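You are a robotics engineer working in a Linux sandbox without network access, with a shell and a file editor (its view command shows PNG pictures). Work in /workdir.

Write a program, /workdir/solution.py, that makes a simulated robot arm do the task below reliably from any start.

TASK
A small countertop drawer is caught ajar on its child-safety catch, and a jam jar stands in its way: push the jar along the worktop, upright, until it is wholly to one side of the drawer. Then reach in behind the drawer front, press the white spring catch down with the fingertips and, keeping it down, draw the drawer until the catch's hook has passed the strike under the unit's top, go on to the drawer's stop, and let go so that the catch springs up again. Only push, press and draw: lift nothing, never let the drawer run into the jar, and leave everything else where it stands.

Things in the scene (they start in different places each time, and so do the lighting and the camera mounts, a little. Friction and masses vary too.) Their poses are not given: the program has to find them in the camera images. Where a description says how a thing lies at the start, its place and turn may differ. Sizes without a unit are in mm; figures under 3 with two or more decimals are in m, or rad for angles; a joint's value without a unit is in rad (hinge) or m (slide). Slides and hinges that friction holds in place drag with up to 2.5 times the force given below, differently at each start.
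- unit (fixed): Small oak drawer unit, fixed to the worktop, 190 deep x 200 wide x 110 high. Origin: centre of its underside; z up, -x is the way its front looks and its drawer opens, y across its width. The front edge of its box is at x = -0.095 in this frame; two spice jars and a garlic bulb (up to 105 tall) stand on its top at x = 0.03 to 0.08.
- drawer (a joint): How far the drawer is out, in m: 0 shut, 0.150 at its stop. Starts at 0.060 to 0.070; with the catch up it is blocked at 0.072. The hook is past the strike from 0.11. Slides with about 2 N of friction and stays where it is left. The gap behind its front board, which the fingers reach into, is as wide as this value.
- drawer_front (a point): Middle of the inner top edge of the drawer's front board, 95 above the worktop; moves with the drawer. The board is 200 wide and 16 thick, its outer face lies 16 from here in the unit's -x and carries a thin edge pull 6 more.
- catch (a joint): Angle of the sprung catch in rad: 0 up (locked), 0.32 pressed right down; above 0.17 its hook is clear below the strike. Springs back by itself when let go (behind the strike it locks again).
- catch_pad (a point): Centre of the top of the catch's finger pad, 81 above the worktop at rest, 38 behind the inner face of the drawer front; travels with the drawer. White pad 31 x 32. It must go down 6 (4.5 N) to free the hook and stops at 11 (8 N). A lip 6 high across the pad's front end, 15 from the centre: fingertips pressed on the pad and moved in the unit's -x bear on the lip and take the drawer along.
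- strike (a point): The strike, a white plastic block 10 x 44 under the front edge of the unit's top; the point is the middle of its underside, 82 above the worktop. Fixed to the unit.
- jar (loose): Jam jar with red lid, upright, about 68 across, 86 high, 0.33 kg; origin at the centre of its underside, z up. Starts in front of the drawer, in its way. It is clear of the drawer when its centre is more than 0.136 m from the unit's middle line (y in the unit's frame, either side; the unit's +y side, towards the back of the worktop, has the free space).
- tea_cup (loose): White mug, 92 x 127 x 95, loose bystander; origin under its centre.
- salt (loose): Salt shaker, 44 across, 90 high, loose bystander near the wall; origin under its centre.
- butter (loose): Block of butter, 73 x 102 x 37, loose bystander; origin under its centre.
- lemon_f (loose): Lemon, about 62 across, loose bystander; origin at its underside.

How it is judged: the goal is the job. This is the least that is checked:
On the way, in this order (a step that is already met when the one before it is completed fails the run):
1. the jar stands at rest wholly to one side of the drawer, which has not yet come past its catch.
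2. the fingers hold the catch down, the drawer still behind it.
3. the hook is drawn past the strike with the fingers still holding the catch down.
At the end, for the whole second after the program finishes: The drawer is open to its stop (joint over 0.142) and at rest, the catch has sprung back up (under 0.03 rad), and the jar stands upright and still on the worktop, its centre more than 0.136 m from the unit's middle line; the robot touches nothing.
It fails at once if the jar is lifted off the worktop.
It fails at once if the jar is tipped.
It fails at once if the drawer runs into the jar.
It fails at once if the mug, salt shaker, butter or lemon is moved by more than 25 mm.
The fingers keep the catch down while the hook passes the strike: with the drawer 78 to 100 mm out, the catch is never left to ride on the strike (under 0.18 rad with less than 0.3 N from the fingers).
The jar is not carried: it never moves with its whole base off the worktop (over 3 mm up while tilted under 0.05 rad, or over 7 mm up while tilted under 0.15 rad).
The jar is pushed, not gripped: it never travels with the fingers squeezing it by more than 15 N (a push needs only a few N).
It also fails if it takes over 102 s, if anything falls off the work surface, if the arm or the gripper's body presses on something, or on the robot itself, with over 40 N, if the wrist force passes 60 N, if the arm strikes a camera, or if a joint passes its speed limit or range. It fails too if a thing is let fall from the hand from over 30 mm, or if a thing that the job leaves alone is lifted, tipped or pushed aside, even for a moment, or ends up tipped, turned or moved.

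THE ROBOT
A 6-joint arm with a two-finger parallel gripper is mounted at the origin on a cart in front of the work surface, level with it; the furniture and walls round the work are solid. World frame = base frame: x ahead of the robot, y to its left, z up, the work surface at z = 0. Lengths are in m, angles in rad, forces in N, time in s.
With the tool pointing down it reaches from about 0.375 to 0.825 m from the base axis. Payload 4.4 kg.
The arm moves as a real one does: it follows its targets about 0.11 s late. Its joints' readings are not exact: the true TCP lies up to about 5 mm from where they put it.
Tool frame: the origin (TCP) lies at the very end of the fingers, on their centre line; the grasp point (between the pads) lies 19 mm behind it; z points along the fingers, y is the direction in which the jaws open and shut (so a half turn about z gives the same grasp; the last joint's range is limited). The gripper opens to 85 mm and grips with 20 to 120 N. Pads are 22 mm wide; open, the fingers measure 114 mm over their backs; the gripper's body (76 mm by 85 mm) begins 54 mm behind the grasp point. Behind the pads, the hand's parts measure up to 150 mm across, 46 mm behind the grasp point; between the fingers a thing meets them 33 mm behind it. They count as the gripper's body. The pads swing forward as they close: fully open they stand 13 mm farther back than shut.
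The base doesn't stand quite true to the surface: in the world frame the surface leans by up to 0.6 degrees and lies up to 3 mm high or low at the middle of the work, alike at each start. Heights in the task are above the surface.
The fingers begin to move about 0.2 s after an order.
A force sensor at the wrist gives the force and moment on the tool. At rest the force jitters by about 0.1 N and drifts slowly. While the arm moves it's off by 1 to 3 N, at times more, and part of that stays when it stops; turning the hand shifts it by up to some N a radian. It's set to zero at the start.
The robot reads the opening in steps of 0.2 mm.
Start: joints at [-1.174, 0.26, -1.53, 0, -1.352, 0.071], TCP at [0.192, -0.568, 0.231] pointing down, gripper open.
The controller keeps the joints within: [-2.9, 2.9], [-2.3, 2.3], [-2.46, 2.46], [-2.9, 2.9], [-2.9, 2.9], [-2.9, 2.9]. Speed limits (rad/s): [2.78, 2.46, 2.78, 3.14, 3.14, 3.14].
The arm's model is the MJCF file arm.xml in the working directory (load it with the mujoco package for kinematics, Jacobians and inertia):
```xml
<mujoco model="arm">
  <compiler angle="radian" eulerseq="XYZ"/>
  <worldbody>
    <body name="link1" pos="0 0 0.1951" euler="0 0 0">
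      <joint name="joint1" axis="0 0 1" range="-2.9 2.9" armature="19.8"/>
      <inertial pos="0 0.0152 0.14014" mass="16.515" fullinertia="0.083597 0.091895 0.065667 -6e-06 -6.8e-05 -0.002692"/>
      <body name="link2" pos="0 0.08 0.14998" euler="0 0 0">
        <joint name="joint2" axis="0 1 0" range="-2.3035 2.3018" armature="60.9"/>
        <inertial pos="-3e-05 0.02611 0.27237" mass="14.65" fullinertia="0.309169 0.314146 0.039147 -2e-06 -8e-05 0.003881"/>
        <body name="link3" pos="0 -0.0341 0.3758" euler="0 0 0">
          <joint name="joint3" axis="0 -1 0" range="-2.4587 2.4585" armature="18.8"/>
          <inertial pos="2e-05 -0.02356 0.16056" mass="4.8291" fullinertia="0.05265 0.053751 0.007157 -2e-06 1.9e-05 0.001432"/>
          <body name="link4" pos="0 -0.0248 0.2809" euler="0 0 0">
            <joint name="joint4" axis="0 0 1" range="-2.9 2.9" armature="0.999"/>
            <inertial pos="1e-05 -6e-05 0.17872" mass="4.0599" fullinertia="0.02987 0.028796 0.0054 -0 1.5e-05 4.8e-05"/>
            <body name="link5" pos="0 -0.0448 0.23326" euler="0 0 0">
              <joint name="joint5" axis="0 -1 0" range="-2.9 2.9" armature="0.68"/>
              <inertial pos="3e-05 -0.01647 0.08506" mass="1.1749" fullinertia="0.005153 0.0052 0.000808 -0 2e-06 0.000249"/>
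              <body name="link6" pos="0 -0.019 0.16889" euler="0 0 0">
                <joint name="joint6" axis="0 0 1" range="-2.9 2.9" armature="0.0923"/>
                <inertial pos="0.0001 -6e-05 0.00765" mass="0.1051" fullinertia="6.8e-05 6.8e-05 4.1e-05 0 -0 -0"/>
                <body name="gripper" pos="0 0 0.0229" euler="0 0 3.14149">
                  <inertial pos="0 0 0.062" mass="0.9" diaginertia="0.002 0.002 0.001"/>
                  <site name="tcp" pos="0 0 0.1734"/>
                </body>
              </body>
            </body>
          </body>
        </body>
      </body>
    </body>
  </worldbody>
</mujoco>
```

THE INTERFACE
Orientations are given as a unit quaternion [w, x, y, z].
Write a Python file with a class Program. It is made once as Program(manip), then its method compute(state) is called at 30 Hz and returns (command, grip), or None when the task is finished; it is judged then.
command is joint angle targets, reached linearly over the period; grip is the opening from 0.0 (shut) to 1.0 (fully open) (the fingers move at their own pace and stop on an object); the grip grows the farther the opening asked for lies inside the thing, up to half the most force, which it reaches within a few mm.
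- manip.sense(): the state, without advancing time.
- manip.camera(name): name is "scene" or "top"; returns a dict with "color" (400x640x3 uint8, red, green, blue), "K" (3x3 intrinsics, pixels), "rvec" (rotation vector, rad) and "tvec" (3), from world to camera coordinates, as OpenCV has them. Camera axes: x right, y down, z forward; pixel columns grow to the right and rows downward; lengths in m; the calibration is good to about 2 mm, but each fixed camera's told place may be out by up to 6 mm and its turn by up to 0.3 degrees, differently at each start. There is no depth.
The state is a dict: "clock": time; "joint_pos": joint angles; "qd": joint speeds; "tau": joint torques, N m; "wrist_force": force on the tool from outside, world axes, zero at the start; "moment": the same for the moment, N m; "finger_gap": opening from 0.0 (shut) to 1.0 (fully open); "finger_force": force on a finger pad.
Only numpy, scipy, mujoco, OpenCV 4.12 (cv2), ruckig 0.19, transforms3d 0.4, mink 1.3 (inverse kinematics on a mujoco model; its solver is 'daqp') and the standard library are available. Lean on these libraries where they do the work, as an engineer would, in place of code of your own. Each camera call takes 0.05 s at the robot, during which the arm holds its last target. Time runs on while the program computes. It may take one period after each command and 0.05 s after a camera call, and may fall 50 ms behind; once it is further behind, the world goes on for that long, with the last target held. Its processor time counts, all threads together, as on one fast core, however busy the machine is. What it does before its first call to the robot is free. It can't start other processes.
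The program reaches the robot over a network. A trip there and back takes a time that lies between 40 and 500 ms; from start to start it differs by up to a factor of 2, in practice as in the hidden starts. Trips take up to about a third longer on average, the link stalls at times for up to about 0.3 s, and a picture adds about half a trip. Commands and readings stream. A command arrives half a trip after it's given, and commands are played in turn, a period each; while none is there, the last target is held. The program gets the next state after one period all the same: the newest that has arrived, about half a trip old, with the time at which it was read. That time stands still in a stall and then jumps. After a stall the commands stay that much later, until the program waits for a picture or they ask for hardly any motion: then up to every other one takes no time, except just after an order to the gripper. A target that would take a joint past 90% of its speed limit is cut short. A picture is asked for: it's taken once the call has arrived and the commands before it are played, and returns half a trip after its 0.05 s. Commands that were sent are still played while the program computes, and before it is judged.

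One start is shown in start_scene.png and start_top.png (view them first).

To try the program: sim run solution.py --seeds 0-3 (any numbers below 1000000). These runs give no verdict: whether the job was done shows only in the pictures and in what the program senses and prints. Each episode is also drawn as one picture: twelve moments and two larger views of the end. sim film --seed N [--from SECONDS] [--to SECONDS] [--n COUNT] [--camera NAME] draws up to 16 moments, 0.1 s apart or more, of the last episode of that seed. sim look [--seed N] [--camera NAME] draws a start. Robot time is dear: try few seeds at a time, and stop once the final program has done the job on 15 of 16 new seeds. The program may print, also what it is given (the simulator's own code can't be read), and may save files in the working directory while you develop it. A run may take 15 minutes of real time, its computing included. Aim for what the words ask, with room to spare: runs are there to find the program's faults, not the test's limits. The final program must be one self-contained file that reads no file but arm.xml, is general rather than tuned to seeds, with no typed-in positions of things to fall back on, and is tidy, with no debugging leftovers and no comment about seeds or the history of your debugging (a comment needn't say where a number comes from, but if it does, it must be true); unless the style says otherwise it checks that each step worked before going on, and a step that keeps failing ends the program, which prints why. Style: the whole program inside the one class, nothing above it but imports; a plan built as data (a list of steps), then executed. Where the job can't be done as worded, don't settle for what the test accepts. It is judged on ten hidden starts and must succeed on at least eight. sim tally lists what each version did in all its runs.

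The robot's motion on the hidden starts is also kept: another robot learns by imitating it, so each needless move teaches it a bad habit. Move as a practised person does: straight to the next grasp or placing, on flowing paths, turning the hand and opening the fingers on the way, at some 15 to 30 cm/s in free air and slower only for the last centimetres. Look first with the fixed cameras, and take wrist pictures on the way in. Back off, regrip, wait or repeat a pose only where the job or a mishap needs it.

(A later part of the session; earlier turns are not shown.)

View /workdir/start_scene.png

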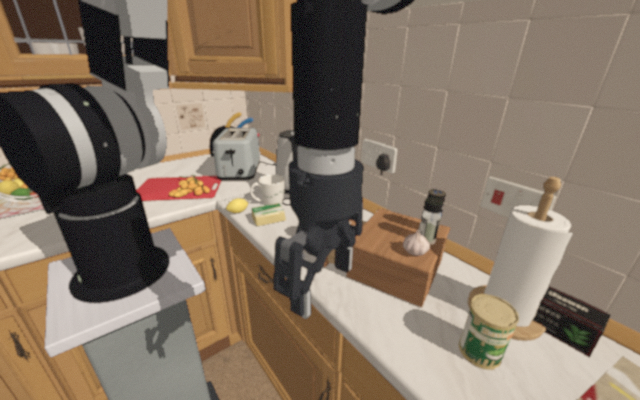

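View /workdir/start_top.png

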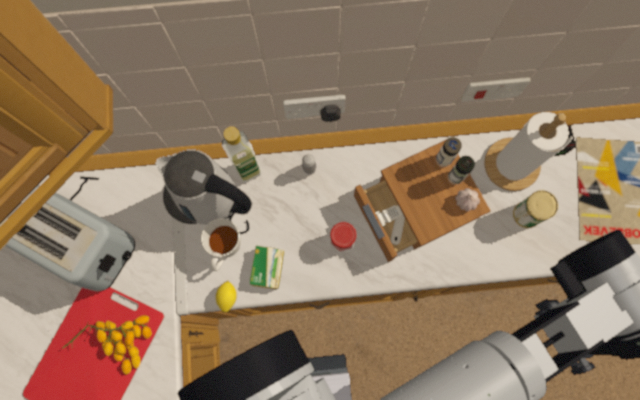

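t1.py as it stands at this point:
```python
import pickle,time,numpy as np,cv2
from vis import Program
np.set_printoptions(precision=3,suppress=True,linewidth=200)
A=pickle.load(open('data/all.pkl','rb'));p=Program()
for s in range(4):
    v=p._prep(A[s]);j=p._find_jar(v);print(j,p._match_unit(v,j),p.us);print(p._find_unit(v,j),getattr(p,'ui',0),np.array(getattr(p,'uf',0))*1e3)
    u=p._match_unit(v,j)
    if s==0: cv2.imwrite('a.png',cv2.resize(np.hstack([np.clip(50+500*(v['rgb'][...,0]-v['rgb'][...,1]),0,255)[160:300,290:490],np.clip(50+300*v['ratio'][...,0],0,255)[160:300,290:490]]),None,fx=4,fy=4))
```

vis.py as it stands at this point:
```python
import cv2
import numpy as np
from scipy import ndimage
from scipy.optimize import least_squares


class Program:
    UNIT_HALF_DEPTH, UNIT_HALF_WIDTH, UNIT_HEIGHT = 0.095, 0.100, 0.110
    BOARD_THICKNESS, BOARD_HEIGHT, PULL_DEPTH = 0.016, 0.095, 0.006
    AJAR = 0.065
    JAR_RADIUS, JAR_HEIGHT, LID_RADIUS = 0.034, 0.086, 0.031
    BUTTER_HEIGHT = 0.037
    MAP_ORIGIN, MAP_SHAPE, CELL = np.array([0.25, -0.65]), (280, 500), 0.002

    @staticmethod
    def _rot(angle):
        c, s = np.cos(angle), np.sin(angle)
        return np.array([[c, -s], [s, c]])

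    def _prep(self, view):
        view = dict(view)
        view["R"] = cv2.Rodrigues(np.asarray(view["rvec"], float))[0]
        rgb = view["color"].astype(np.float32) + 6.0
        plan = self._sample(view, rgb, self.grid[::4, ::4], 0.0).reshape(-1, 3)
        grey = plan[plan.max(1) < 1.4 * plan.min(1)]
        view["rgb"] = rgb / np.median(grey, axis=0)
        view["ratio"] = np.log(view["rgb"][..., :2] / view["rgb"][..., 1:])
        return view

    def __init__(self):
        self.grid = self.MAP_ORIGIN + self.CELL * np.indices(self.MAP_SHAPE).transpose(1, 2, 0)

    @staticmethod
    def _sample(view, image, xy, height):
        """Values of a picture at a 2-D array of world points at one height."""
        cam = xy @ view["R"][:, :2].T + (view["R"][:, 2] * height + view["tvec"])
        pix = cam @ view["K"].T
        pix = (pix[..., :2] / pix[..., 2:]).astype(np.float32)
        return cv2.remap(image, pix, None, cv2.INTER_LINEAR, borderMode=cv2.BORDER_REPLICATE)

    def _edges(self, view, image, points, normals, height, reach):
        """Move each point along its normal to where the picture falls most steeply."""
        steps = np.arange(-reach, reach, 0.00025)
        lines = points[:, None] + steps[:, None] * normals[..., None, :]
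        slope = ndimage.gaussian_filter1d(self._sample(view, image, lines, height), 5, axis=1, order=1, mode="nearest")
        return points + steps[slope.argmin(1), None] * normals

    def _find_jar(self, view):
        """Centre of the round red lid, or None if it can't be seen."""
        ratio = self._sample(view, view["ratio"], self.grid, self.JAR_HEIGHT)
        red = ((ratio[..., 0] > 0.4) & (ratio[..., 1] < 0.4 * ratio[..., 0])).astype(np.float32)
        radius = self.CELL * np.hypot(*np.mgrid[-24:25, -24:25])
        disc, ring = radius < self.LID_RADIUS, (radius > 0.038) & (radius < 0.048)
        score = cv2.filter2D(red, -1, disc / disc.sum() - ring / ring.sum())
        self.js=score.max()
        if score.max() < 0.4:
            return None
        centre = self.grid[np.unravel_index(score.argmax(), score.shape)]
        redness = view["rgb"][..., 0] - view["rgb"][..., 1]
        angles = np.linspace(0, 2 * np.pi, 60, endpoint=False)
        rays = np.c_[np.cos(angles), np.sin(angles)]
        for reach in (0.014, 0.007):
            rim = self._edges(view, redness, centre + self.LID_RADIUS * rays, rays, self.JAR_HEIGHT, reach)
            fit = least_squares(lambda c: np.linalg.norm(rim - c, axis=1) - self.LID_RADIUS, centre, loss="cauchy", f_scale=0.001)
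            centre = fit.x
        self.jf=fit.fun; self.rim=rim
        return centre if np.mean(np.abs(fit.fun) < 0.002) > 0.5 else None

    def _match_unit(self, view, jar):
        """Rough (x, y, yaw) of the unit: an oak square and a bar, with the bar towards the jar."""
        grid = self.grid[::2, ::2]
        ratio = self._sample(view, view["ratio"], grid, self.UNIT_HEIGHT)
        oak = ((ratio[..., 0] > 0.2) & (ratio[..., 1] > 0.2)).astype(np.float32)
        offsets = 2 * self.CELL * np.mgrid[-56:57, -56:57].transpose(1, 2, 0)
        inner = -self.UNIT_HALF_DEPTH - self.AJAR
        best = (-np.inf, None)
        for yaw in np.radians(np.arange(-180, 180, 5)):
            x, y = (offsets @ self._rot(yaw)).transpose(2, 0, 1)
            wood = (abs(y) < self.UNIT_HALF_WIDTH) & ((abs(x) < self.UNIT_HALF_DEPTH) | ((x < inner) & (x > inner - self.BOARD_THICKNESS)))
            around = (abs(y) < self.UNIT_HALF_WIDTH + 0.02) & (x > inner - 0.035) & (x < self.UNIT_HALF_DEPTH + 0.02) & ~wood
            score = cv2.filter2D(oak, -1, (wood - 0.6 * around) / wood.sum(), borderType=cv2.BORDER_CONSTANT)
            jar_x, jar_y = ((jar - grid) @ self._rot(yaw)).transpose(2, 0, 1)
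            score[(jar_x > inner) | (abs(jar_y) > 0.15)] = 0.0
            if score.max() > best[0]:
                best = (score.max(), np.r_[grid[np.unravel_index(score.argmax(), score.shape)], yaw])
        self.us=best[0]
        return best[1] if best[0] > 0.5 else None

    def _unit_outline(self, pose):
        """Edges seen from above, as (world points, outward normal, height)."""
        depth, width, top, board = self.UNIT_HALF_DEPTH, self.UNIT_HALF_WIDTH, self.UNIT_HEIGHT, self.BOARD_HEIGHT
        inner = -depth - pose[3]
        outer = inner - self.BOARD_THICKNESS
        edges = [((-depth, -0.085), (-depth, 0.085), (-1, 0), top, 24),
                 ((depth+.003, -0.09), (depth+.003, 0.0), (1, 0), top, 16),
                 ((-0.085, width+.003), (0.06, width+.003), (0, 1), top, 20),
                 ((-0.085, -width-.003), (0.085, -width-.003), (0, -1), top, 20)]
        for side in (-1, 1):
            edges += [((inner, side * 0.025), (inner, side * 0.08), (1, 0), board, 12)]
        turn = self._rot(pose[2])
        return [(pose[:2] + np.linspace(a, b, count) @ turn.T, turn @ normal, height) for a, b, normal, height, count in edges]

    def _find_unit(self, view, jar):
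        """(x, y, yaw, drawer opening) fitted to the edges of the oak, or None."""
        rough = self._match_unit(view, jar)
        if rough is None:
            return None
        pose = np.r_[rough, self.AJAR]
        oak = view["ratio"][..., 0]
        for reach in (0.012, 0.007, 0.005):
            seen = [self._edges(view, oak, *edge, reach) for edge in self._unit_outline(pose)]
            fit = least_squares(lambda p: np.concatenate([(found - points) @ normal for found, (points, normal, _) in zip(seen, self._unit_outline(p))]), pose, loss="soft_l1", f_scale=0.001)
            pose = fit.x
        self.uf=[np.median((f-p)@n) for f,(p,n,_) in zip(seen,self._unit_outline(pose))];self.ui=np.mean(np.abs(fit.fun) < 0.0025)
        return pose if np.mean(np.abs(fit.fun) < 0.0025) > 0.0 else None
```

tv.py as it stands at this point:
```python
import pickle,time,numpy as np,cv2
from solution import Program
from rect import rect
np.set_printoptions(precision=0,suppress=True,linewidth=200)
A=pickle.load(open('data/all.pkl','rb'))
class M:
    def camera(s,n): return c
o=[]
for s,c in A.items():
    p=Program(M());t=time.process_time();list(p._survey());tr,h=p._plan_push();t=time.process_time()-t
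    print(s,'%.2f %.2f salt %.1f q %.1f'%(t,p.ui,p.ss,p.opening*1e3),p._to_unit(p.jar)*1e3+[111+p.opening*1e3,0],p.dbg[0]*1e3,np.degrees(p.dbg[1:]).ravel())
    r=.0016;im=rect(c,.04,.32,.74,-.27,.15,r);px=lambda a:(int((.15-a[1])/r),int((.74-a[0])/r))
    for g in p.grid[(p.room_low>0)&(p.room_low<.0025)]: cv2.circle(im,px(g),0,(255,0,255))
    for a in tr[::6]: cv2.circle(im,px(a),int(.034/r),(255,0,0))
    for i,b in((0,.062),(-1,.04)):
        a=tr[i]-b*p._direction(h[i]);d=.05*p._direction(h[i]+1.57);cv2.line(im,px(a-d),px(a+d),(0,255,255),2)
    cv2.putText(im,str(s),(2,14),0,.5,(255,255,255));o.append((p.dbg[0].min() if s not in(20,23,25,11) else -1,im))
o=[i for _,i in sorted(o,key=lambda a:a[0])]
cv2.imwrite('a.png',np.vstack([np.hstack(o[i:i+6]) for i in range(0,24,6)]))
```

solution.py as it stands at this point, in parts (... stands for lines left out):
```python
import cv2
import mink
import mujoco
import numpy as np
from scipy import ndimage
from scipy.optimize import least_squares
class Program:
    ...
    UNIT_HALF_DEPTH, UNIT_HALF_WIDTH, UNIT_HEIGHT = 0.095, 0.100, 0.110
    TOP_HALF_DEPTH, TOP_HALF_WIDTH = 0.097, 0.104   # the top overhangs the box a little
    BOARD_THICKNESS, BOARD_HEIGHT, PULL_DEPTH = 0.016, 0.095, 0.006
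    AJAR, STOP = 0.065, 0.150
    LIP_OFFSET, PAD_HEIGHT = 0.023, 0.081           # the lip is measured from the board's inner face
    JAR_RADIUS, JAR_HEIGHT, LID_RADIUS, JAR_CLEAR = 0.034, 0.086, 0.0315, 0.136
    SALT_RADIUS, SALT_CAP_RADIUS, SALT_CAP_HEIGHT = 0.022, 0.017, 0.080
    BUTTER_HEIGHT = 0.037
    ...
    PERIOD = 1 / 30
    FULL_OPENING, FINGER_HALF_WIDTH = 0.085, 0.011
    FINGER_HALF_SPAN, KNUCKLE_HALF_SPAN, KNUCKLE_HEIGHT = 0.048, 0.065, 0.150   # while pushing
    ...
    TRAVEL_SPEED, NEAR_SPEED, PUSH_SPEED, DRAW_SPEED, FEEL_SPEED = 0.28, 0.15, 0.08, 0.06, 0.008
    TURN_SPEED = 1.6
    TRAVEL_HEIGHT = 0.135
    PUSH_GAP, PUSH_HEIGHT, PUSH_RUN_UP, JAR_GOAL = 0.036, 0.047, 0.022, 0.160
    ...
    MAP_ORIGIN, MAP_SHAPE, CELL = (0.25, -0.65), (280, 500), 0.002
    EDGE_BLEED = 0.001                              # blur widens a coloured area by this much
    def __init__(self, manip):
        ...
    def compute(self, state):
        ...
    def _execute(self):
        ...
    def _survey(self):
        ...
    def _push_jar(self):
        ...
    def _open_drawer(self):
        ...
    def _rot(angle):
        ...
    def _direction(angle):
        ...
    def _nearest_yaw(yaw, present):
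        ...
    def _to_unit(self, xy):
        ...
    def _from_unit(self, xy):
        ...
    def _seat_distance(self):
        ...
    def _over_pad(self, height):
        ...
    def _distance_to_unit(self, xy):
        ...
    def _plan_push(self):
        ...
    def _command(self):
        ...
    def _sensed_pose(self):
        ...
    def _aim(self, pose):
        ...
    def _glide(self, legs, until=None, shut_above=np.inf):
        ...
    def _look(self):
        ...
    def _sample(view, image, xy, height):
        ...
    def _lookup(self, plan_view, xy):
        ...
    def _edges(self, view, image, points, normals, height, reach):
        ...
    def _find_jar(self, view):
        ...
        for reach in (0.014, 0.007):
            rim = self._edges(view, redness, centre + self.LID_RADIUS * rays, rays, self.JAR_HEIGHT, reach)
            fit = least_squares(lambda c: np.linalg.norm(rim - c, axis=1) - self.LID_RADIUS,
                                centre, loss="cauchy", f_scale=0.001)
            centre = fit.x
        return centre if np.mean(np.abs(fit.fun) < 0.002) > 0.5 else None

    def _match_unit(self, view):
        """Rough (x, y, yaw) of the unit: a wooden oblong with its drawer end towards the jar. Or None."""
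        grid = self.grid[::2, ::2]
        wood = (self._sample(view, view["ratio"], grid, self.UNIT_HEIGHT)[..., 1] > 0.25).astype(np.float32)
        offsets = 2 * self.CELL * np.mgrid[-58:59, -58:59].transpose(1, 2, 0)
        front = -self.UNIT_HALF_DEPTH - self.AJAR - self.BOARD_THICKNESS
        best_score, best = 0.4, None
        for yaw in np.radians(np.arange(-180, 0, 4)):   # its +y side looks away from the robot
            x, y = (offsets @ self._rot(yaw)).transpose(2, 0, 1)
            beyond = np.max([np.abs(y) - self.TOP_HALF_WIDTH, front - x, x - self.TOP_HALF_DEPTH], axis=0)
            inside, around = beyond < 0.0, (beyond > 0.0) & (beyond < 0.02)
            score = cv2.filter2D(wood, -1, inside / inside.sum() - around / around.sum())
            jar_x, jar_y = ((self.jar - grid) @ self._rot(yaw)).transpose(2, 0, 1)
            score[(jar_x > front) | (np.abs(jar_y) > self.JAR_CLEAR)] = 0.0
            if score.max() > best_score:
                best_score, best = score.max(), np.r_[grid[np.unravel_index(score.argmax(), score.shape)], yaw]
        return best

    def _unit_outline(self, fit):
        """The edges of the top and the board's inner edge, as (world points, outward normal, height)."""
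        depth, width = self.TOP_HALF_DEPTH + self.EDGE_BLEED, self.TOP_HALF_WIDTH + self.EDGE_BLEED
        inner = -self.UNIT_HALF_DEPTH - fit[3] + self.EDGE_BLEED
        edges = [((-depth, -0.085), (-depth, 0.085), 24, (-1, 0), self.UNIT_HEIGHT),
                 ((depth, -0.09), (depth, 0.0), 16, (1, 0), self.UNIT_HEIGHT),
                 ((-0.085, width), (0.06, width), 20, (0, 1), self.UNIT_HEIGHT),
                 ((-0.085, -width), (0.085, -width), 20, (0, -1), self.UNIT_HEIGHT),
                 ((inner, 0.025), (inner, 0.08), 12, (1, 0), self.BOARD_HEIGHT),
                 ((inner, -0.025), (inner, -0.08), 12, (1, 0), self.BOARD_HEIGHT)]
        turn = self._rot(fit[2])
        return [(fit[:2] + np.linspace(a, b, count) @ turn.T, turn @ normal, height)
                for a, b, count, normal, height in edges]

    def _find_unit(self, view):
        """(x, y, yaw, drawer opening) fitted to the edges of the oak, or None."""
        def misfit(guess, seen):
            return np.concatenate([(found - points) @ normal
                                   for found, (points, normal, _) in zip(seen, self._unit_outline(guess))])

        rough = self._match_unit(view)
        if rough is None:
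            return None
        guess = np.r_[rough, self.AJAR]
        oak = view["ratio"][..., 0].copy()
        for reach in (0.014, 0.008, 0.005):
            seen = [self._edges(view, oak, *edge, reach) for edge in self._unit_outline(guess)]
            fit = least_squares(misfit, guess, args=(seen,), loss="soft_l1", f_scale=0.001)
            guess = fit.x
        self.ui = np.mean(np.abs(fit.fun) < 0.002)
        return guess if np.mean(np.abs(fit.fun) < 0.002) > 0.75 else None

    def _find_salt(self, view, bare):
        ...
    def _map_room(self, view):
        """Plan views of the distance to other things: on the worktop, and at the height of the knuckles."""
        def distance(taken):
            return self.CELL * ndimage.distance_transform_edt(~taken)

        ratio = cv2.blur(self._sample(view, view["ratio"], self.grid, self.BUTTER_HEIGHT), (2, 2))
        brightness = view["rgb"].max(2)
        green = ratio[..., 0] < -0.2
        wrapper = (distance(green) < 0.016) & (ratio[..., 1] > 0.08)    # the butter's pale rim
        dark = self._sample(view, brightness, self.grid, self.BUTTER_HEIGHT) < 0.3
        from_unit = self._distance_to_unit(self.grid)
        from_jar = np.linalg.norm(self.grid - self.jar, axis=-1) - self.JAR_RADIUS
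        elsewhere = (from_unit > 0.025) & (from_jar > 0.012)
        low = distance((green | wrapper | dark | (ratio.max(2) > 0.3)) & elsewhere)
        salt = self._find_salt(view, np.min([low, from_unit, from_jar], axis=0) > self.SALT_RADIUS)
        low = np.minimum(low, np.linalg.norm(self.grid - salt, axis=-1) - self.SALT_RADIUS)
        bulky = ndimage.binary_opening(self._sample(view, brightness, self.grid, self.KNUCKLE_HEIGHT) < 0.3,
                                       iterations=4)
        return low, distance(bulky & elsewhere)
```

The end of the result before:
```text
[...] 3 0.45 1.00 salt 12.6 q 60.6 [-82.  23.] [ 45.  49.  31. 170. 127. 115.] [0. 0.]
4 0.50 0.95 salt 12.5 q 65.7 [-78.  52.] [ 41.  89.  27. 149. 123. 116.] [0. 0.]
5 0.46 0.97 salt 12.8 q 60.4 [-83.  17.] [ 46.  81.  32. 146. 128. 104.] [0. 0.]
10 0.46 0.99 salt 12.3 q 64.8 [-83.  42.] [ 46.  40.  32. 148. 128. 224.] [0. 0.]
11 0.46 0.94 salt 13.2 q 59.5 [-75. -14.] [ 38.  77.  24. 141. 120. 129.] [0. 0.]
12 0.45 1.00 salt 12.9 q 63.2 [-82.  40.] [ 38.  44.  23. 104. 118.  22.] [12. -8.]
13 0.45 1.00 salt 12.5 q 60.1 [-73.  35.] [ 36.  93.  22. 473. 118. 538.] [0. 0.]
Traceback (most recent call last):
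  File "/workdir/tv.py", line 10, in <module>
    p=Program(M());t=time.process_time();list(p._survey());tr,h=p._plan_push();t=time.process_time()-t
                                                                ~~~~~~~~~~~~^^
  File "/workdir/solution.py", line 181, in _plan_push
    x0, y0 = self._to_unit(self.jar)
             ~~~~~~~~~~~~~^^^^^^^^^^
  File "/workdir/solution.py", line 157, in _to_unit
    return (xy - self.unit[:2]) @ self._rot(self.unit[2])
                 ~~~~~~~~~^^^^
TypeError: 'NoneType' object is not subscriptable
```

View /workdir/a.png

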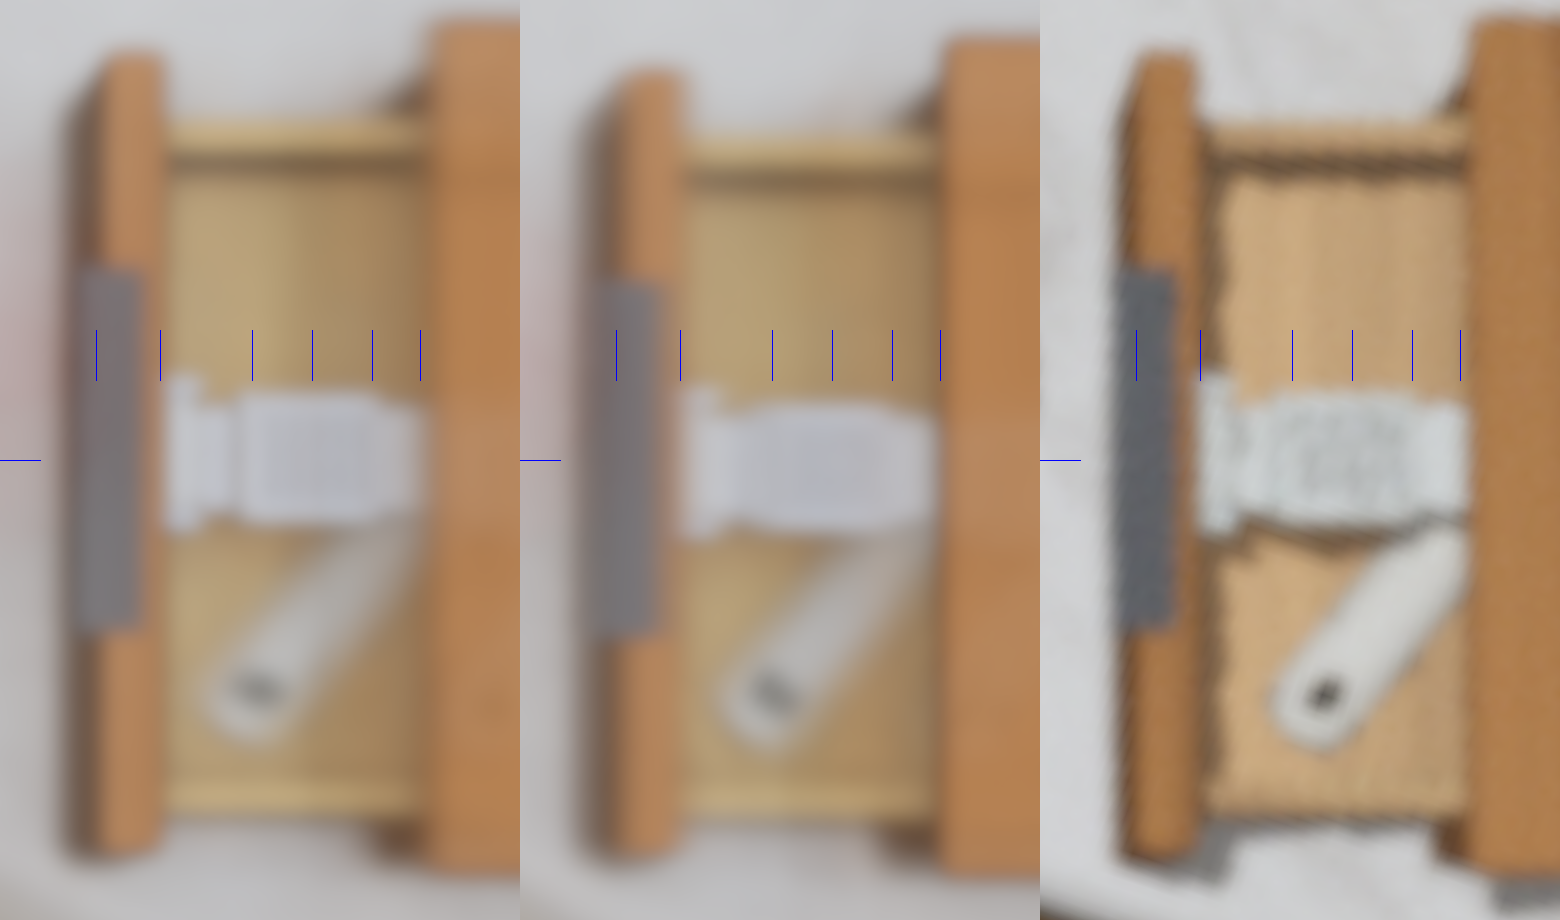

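```bash
cd /workdir; cat > t1.py <<'E'
import pickle,time,numpy as np,cv2
from solution import Program
np.set_printoptions(precision=3,suppress=True,linewidth=200)
A=pickle.load(open('data/all.pkl','rb'))
class M:
    def camera(s,n): return c
for s,c in A.items():
    p=Program(M());v=p._look();p.jar=p._find_jar(v);r=p._match_unit(v);u=p._find_unit(v)
    b=v['rgb'].max(2)
    g=p._sample(v,b,p.grid[60:190,280:305],0.)
    print(s,r,None if u is None else u[:3]-r,round(getattr(p,'ui',0),2),np.percentile(b,1).round(2),np.percentile(g,1).round(2),p._sample(v,b,np.array([[[.6,.07]]]),.09))
E
python t1.py
```

```text
0 [ 0.502 -0.322 -1.257] [ 0.002 -0.004  0.007] 0.98 0.14 0.65 [[0.156]]
1 [ 0.534 -0.286 -0.908] [ 0.002 -0.001 -0.012] 1.0 0.13 0.59 [[0.142]]
2 [ 0.546 -0.314 -1.187] [ 0.001 -0.003 -0.031] 0.97 0.13 0.61 [[0.146]]
3 [ 0.522 -0.394 -1.047] [ 0.002 -0.003  0.006] 1.0 0.13 0.95 [[0.153]]
4 [ 0.546 -0.422 -1.187] [-0.001 -0.001 -0.032] 0.95 0.12 1.0 [[0.16]]
5 [ 0.566 -0.41  -1.117] [-0.001 -0.001 -0.028] 0.97 0.13 1.0 [[0.163]]
10 [ 0.574 -0.326 -1.187] [ 0.002  0.    -0.008] 0.99 0.17 0.66 [[0.331]]
11 [ 0.546 -0.426 -1.257] [ 0.001 -0.003  0.019] 0.94 0.17 0.82 [[0.137]]
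12 [ 0.558 -0.322 -1.187] [0.003 0.001 0.002] 1.0 0.13 0.54 [[0.15]]
13 [ 0.554 -0.374 -1.187] [-0.002  0.004  0.033] 1.0 0.2 0.96 [[0.308]]
14 [ 0.542 -0.374 -0.977] None 0.64 0.14 0.96 [[0.168]]
15 [ 0.554 -0.402 -1.257] [ 0.002 -0.002  0.027] 1.0 0.28 0.85 [[0.344]]
16 [ 0.566 -0.334 -1.117] [ 0.001  0.001 -0.004] 0.97 0.13 0.53 [[0.164]]
17 [ 0.534 -0.402 -1.117] [-0.001  0.    -0.005] 0.99 0.21 1.0 [[0.292]]
18 [ 0.522 -0.422 -1.187] [-0.001 -0.003 -0.03 ] 0.99 0.13 0.95 [[0.151]]
19 [ 0.542 -0.338 -1.257] [0.001 0.001 0.032] 1.0 0.15 0.64 [[0.312]]
20 [ 0.562 -0.418 -1.047] [-0.    -0.001 -0.018] 0.99 0.26 0.94 [[0.369]]
21 [ 0.57  -0.362 -1.187] [ 0.003 -0.003 -0.028] 1.0 0.15 0.74 [[0.341]]
22 [ 0.554 -0.446 -1.047] [ 0.003 -0.003  0.028] 0.98 0.13 1.0 [[0.158]]
23 [ 0.518 -0.414 -1.187] [ 0.003 -0.004 -0.024] 0.98 0.18 0.86 [[0.178]]
24 [ 0.542 -0.418 -1.047] [-0.001  0.    -0.02 ] 1.0 0.14 1.01 [[0.279]]
25 [ 0.55  -0.386 -1.117] [ 0.001  0.002 -0.004] 1.0 0.31 1.05 [[0.332]]
26 [ 0.554 -0.406 -0.977] [ 0.003 -0.001 -0.021] 1.0 0.2 0.72 [[0.242]]
27 [ 0.546 -0.39  -1.117] [ 0.002 -0.001 -0.016] 0.99 0.12 1.0 [[0.134]]
28 [ 0.57  -0.37  -1.257] [0.003 0.    0.022] 1.0 0.13 0.63 [[0.145]]
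29 [ 0.55  -0.398 -1.187] [-0.001  0.     0.034] 0.97 0.13 0.97 [[0.164]]
30 [ 0.538 -0.334 -1.047] [0.    0.001 0.007] 0.99 0.16 0.66 [[0.287]]
31 [ 0.554 -0.41  -1.047] [ 0.001  0.    -0.034] 0.97 0.14 1.0 [[0.138]]
32 [ 0.554 -0.274 -1.117] [ 0.    -0.    -0.016] 0.99 0.12 0.54 [[0.17]]
33 [ 0.514 -0.414 -1.187] [ 0.001 -0.001  0.028] 0.99 0.14 0.86 [[0.184]]
34 [ 0.558 -0.414 -1.047] [-0.    -0.     0.029] 0.99 0.28 0.93 [[0.353]]
35 [ 0.554 -0.446 -0.908] [-0.     0.001 -0.013] 0.99 0.22 1.01 [[0.335]]
36 [ 0.534 -0.346 -1.117] [ 0.003 -0.003  0.009] 0.99 0.21 0.84 [[0.279]]
37 [ 0.562 -0.358 -0.977] [ 0.003 -0.    -0.027] 0.99 0.12 0.85 [[0.149]]
38 [ 0.558 -0.326 -1.047] [0.001 0.    0.018] 0.94 0.23 0.64 [[0.238]]
39 [ 0.562 -0.302 -1.117] [ 0.003 -0.002 -0.024] 1.0 0.13 0.75 [[0.149]]
40 [ 0.562 -0.394 -1.257] [0.001 0.001 0.028] 0.98 0.2 0.69 [[0.27]]
41 [ 0.538 -0.35  -0.977] [ 0.003 -0.003  0.017] 1.0 0.18 0.95 [[0.287]]
42 [ 0.558 -0.378 -0.977] [ 0.001 -0.002 -0.028] 0.98 0.27 1.01 [[0.315]]
43 [ 0.546 -0.414 -0.977] [ 0.002 -0.003  0.024] 0.99 0.12 1.0 [[0.16]]
44 [ 0.542 -0.45  -0.908] [ 0.005 -0.007  0.002] 0.94 0.14 0.99 [[0.159]]
45 [ 0.546 -0.41  -0.977] [ 0.003 -0.005  0.013] 1.0 0.17 0.76 [[0.143]]
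46 [ 0.534 -0.434 -1.047] [-0.001 -0.     0.019] 0.96 0.12 1.0 [[0.166]]
47 [ 0.55  -0.454 -1.187] [ 0.001 -0.002 -0.023] 0.98 0.12 1.0 [[0.145]]
48 [ 0.546 -0.346 -0.977] [ 0.    -0.003 -0.025] 0.99 0.14 0.88 [[0.136]]
49 [ 0.534 -0.458 -1.047] [ 0.003 -0.004  0.021] 0.98 0.19 0.7 [[0.287]]
50 [ 0.566 -0.322 -0.908] [ 0.001 -0.001 -0.004] 0.99 0.14 0.62 [[0.148]]
51 [ 0.578 -0.394 -1.187] [-0.    -0.002  0.015] 0.98 0.12 0.85 [[0.153]]
52 [ 0.562 -0.378 -1.257] None 0.68 0.17 0.93 [[0.164]]
53 [ 0.546 -0.306 -0.908] [ 0.001  0.001 -0.015] 0.99 0.14 0.56 [[0.163]]
54 [ 0.546 -0.45  -1.047] [0.    0.    0.004] 0.99 0.22 1.01 [[0.356]]
55 [ 0.518 -0.418 -1.187] [ 0.001 -0.002  0.022] 0.97 0.12 0.8 [[0.139]]
56 [ 0.562 -0.366 -0.977] [ 0.001  0.    -0.017] 0.99 0.15 0.82 [[0.185]]
57 [ 0.518 -0.358 -1.117] [ 0.001 -0.001 -0.013] 0.99 0.13 0.88 [[0.14]]
58 [ 0.534 -0.406 -1.187] [ 0.    -0.002  0.009] 0.98 0.24 0.96 [[0.349]]
59 [ 0.546 -0.446 -1.117] [ 0.002 -0.001  0.002] 0.99 0.13 1.0 [[0.368]]
60 [ 0.538 -0.334 -0.908] [ 0.002 -0.002  0.003] 0.99 0.16 0.79 [[0.299]]
61 [ 0.554 -0.43  -0.977] [-0.    -0.001 -0.025] 0.98 0.13 0.78 [[0.137]]
62 [ 0.522 -0.43  -1.187] [-0.     0.002  0.034] 0.99 0.13 0.87 [[0.149]]
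63 [ 0.522 -0.434 -1.047] [-0.    -0.001 -0.023] 1.0 0.23 0.99 [[0.306]]
64 [ 0.514 -0.438 -1.117] [-0.    -0.002 -0.019] 0.99 0.14 1.0 [[0.172]]
65 [ 0.562 -0.338 -1.187] [ 0.001 -0.001  0.016] 0.98 0.14 0.62 [[0.198]]
66 [ 0.566 -0.314 -1.047] [ 0.001 -0.002  0.016] 0.99 0.16 0.91 [[0.144]]
67 [ 0.562 -0.342 -1.117] [ 0.003 -0.001 -0.029] 0.98 0.14 0.72 [[0.128]]
68 [ 0.55  -0.306 -1.047] [ 0.002 -0.003  0.019] 0.98 0.19 0.77 [[0.319]]
69 [ 0.55  -0.306 -0.977] [-0.    -0.    -0.014] 1.0 0.14 0.75 [[0.324]]
```

```bash
cd /workdir; python - <<'E'
s=open('solution.py').read()
s=s.replace('''        wood = (self._sample(view, view["ratio"], grid, self.UNIT_HEIGHT)[..., 1] > 0.25).astype(np.float32)
''','''        ratio = self._sample(view, view["ratio"], grid, self.UNIT_HEIGHT)
        wood = ((ratio[..., 1] > 0.15) & (ratio[..., 1] > 0.5 * ratio[..., 0])).astype(np.float32)
''')
s=s.replace("< 0.3\n","< 0.4\n").replace("KNUCKLE_HEIGHT) < 0.3","KNUCKLE_HEIGHT) < 0.4")
s=s.replace("        return best\n","        self.us = best_score\n        return best\n")
open('solution.py','w').write(s)
E
cat > t1.py <<'E'
import pickle,time,numpy as np,cv2
from solution import Program
np.set_printoptions(precision=2,suppress=True,linewidth=200)
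A=pickle.load(open('data/all.pkl','rb'))
class M:
    def camera(s,n): return c
o=[]
for s in (14,52,44,16):
    c=A[s];p=Program(M());v=p._look();p.jar=p._find_jar(v);r=p._match_unit(v);u=p._find_unit(v);print(s,u,p.us)
    r=v['ratio'][120:310,300:540];g=lambda a:cv2.cvtColor(np.clip(a,0,255).astype(np.uint8),cv2.COLOR_GRAY2BGR)
    o.append(np.hstack([c['color'][120:310,300:540,::-1],g(60+300*r[...,0]),g(60+300*r[...,1]),g(255*((r[...,1]>.15)&(r[...,1]>.5*r[...,0])))]))
cv2.imwrite('a.png',cv2.resize(np.vstack(o),None,fx=1.5,fy=1.5))
E
python t1.py
```

View /workdir/a.png

```text
14 None 0.62135655
52 None 0.6143984
44 [ 0.55 -0.46 -0.91  0.08] 0.617172
16 [ 0.57 -0.33 -1.12  0.07] 0.6603763
```

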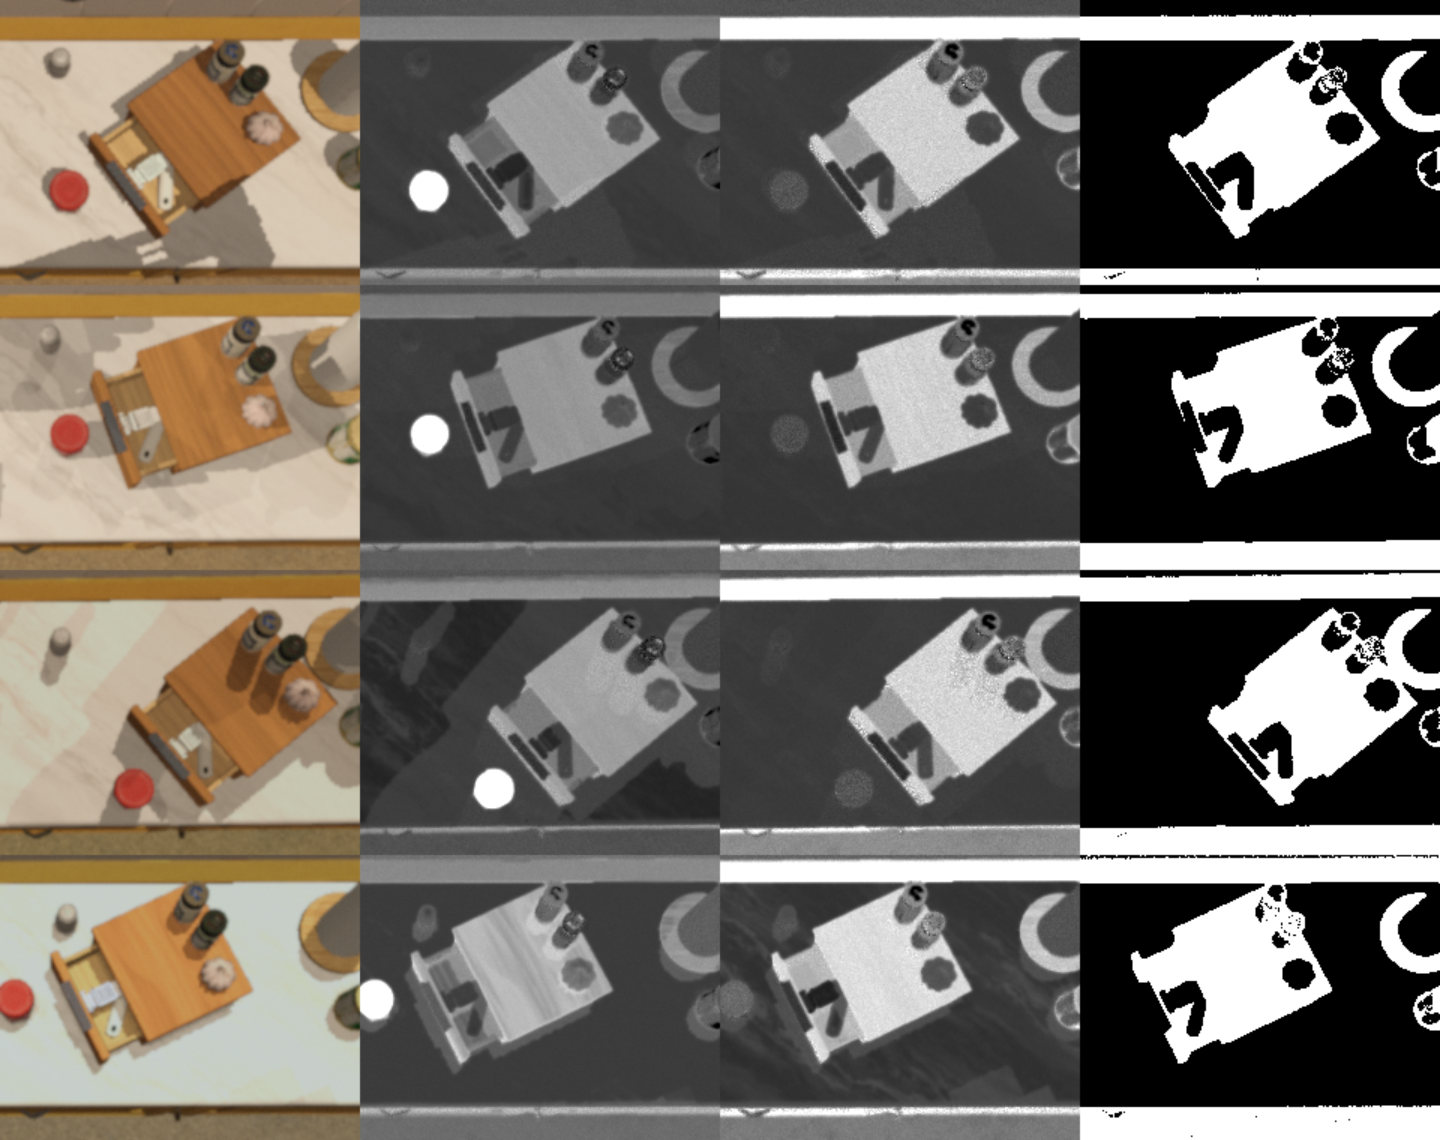

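```bash
cd /workdir; python - <<'E'
s=open('solution.py').read()
a=s.index("    def _match_unit");b=s.index("    def _unit_outline")
s=s[:a]+'''    def _match_unit(self, view):
        """Rough (x, y, yaw) of the unit, from the outlines of its top and of the board facing the jar. Or None."""
        grid = self.grid[::2, ::2]
        oak = np.clip(self._sample(view, view["ratio"], grid, self.UNIT_HEIGHT)[..., 0] / 0.4, 0.0, 1.0)
        offsets = 2 * self.CELL * np.mgrid[-56:57, -56:57].transpose(1, 2, 0)
        board = -self.UNIT_HALF_DEPTH - self.AJAR - self.BOARD_THICKNESS / 2
        best_score, best = 0.15, None
        for yaw in np.radians(np.arange(-180, 0, 3)):   # its +y side looks away from the robot
            x, y = (offsets @ self._rot(yaw)).transpose(2, 0, 1)
            beyond = np.minimum(np.abs(x) - self.TOP_HALF_DEPTH, np.abs(x - board) - self.BOARD_THICKNESS / 2)
            beyond = np.maximum(beyond, np.abs(y) - self.TOP_HALF_WIDTH)
            inside, outside = (beyond < 0.0) & (beyond > -0.012), (beyond > 0.0) & (beyond < 0.012)
            score = cv2.filter2D(oak, -1, inside / inside.sum() - outside / outside.sum())
            jar_x, jar_y = ((self.jar - grid) @ self._rot(yaw)).transpose(2, 0, 1)
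            score[(jar_x > board) | (np.abs(jar_y) > self.JAR_CLEAR)] = 0.0
            if score.max() > best_score:
                best_score, best = score.max(), np.r_[grid[np.unravel_index(score.argmax(), score.shape)], yaw]
        self.us = best_score
        return best

'''+s[b:]
s=s.replace("(inner, 0.025)","(inner, 0.052)").replace("(inner, -0.025)","(inner, -0.052)")
s=s.replace("(0.014, 0.008, 0.005)","(0.012, 0.008, 0.005)")
open('solution.py','w').write(s)
E
sed -i "s/(t,p.ui,p.ss/(p.us,p.ui,p.ss/" tv.py; python tv.py
```

View /workdir/a.png

```text
0 0.47 0.98 salt 13.3 q 66.5 [-67.  34.] [ 30.  44.  16. 110. 112.  37.] [0. 0.]
1 0.53 0.99 salt 11.7 q 62.7 [-79.  53.] [ 26.  14.  16. 104. 110.  40.] [ 8. 32.]
2 0.45 0.95 salt 11.2 q 65.4 [-73.  -3.] [ 33.  30.  19.  93. 115.  17.] [ 4. -4.]
3 0.45 0.99 salt 12.6 q 60.7 [-82.  23.] [ 45.  49.  31. 168. 127. 114.] [0. 0.]
4 0.51 0.95 salt 12.2 q 65.9 [-77.  51.] [ 22.  16.  17. 164. 107. 117.] [ 0. 48.]
5 0.53 0.97 salt 12.8 q 60.2 [-83.  16.] [ 46.  81.  32. 142. 128. 103.] [0. 0.]
10 0.43 0.99 salt 12.3 q 65.2 [-82.  42.] [ 38.  47.  23. 114. 119.  24.] [8. 4.]
11 0.39 0.92 salt 12.5 q 59.2 [-75. -13.] [ 38.  24.  20. 129. 115. 110.] [ -4. -24.]
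12 0.55 1.00 salt 11.5 q 63.3 [-82.  40.] [ 38.  43.  23.  85. 118.  22.] [12. -8.]
13 0.41 1.00 salt 12.5 q 60.2 [-73.  35.] [ 36.  93.  22. 153. 118.  72.] [0. 0.]
14 0.43 0.99 salt 12.8 q 66.0 [-75.  48.] [ 38.  71.  24. 179. 120. 124.] [0. 0.]
15 0.50 1.00 salt 11.8 q 65.7 [-82.  45.] [ 45.  14.  16. 130. 108.  77.] [-16. -24.]
16 0.46 0.95 salt 12.5 q 65.0 [-84.  59.] [ 46.  40.  31.  92. 126.  29.] [ 4. -8.]
17 0.46 0.99 salt 11.7 q 62.3 [-81.  18.] [ 44.  60.  30. 175. 126. 104.] [0. 0.]
18 0.44 0.98 salt 13.4 q 69.2 [-71.  37.] [ 34.  34.  19. 164. 115. 120.] [ 0. -8.]
19 0.54 1.00 salt 12.9 q 62.4 [-75.  50.] [ 38.  50.  24. 121. 120.  35.] [0. 0.]
20 0.36 0.99 salt 10.7 q 63.2 [-86. -11.] [ 49.  61.  35. 174. 131. 117.] [0. 0.]
21 0.52 1.00 salt 11.8 q 66.4 [-66.  18.] [ 29.  39.  15. 118. 111.  70.] [0. 0.]
22 0.54 0.98 salt 12.2 q 64.1 [-69.  56.] [ 32.  53.  18. 180. 114. 161.] [0. 0.]
23 0.43 0.98 salt 11.8 q 65.6 [-70.  -2.] [ 33.  66.  19. 174. 115. 121.] [0. 0.]
24 0.44 1.00 salt 9.0 q 65.3 [-75.  59.] [ 38.  57.  24. 181. 120. 126.] [0. 0.]
25 0.35 1.00 salt 11.2 q 58.7 [-88.  69.] [ 51.  92.  37. 155. 133.  80.] [0. 0.]
26 0.47 1.00 salt 12.8 q 67.3 [-73.  36.] [ 36.  48.  22. 179. 118. 118.] [0. 0.]
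27 0.51 0.99 salt 8.5 q 69.0 [-67. -20.] [ 30.  42.  16. 158. 112.  92.] [ 0. -4.]
28 0.43 0.99 salt 8.0 q 59.9 [-84.  59.] [ 47.  20.  18.  91. 110.  50.] [-16. -24.]
29 0.47 0.95 salt 12.8 q 60.5 [-89.  15.] [ 52.  53.  38. 162. 134.  84.] [0. 0.]
30 0.48 0.98 salt 11.8 q 67.7 [-67.   8.] [ 30.  19.  16. 117. 112.  65.] [0. 0.]
31 0.48 0.98 salt 10.3 q 66.9 [-83. -15.] [ 46.  46.  31.  73. 127. 106.] [ 0. -4.]
32 0.59 0.99 salt 13.0 q 66.2 [-66.  66.] [17.  6. -1. 60. 90.  6.] [ 28. -16.]
33 0.49 0.99 salt 12.4 q 65.7 [-78.  47.] [ 41.  92.  27. 188. 123. 117.] [0. 0.]
34 0.49 0.99 salt 11.3 q 65.2 [-72.  59.] [ 35.  57.  21. 180. 117. 129.] [0. 0.]
35 0.50 0.99 salt 13.2 q 60.5 [-89.  21.] [ 52.  50.  38. 218. 134. 171.] [0. 0.]
36 0.52 0.99 salt 11.0 q 66.9 [-75.  27.] [ 38.  47.  24. 124. 120.  58.] [0. 0.]
37 0.54 0.99 salt 12.3 q 62.5 [-79.  68.] [ 42.  64.  28. 133. 124.  74.] [0. 0.]
38 0.55 0.95 salt 12.5 q 66.9 [-82.  56.] [ 34.  16.  20. 108. 116.  38.] [12. 12.]
39 0.59 1.00 salt 11.8 q 64.1 [-72.  -7.] [ 30.  27.  15.  75. 110.  10.] [ 8. -8.]
40 0.51 0.98 salt 13.8 q 66.7 [-67.  23.] [ 30.  50.  16. 124. 112.  92.] [0. 0.]
41 0.43 1.00 salt 13.6 q 68.4 [-75.  26.] [ 33.  22.  20. 143. 116.  86.] [ 0. 12.]
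42 0.44 0.96 salt 13.7 q 60.3 [-73.  48.] [ 36.  94.  22. 160. 118.  99.] [0. 0.]
43 0.48 0.99 salt 12.5 q 65.3 [-81.  47.] [ 44.  71.  30. 191. 126. 142.] [0. 0.]
44 0.38 0.97 salt 11.6 q 61.0 [-75.  -5.] [ 38.  25.  24. 219. 120. 191.] [0. 0.]
45 0.46 1.00 salt 12.6 q 63.5 [-73.  52.] [ 36.  53.  22. 195. 118. 141.] [0. 0.]
46 0.42 0.96 salt 12.6 q 69.2 [-79.  36.] [ 42.  66.  28. 205. 124. 146.] [0. 0.]
47 0.53 0.99 salt 12.7 q 69.2 [-75.  -2.] [ 36.  24.  22. 148. 118. 145.] [0. 4.]
48 0.53 0.99 salt 11.3 q 66.0 [-70.  33.] [ 33.  51.  19. 130. 115.  79.] [0. 0.]
49 0.44 0.96 salt 13.2 q 65.3 [-84.  50.] [ 47.  79.  33. 207. 129. 168.] [0. 0.]
50 0.44 0.99 salt 12.7 q 61.4 [-78. -14.] [ 41.  29.  27. 104. 123.  72.] [0. 0.]
51 0.56 0.98 salt 12.0 q 66.5 [-79.  52.] [ 42.  20.  20. 119. 115.  78.] [ -8. -24.]
52 0.37 0.99 salt 12.0 q 64.2 [-69.  16.] [ 32.  48.  18. 114. 114. 117.] [0. 0.]
53 0.49 0.99 salt 8.5 q 59.9 [-78.  53.] [ 32.  18.  19. 102. 115.  58.] [ 8. 12.]
54 0.51 0.99 salt 11.4 q 60.3 [-82.  41.] [ 45.  98.  31. 190. 127. 158.] [0. 0.]
55 0.49 0.96 salt 7.6 q 64.4 [-73.  44.] [ 36.  53.  22. 108. 118. 125.] [0. 0.]
56 0.43 0.98 salt 11.4 q 65.8 [-80.  33.] [ 43.  76.  29. 137. 125.  80.] [0. 0.]
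57 0.58 0.99 salt 12.8 q 63.9 [-83.  17.] [ 42.  27.  29. 135. 125.  65.] [0. 8.]
58 0.44 0.99 salt 12.5 q 68.8 [-79.   6.] [ 42.  56.  28. 171. 124. 101.] [0. 0.]
59 0.52 0.99 salt 12.9 q 61.4 [-86. -19.] [ 49.  35.  35. 170. 130. 140.] [ 0. -8.]
60 0.47 0.99 salt 11.5 q 68.1 [-72.  67.] [ 34.  37.  21. 130. 117.  97.] [0. 8.]
61 0.54 0.98 salt 13.3 q 64.0 [-69.  69.] [ 32.  73.  18. 185. 114. 148.] [0. 0.]
62 0.57 0.99 salt 12.4 q 65.1 [-69.  25.] [ 32.  53.  18. 185. 114. 135.] [0. 0.]
63 0.50 0.99 salt 11.9 q 62.4 [-85.  13.] [ 48.  49.  34. 207. 130. 145.] [0. 0.]
64 0.47 0.98 salt 13.4 q 68.4 [-80.  68.] [ 43. 100.  29. 200. 125. 140.] [0. 0.]
65 0.39 0.97 salt 12.1 q 69.1 [-70.   3.] [ 33.  56.  19. 119. 115.  34.] [0. 0.]
66 0.56 0.99 salt 12.4 q 63.3 [-72. -12.] [ 35.  22.  21.  94. 117.  34.] [0. 0.]
67 0.50 0.94 salt 11.6 q 64.5 [-78.   8.] [ 41.  43.  27. 116. 123.  35.] [0. 0.]
68 0.40 1.00 salt 11.7 q 68.4 [-69.  -9.] [ 32.  25.  18.  88. 114.  39.] [0. 0.]
69 0.51 1.00 salt 12.9 q 64.4 [-71.  28.] [ 34.  35.  20.  86. 116.  50.] [0. 0.]
```

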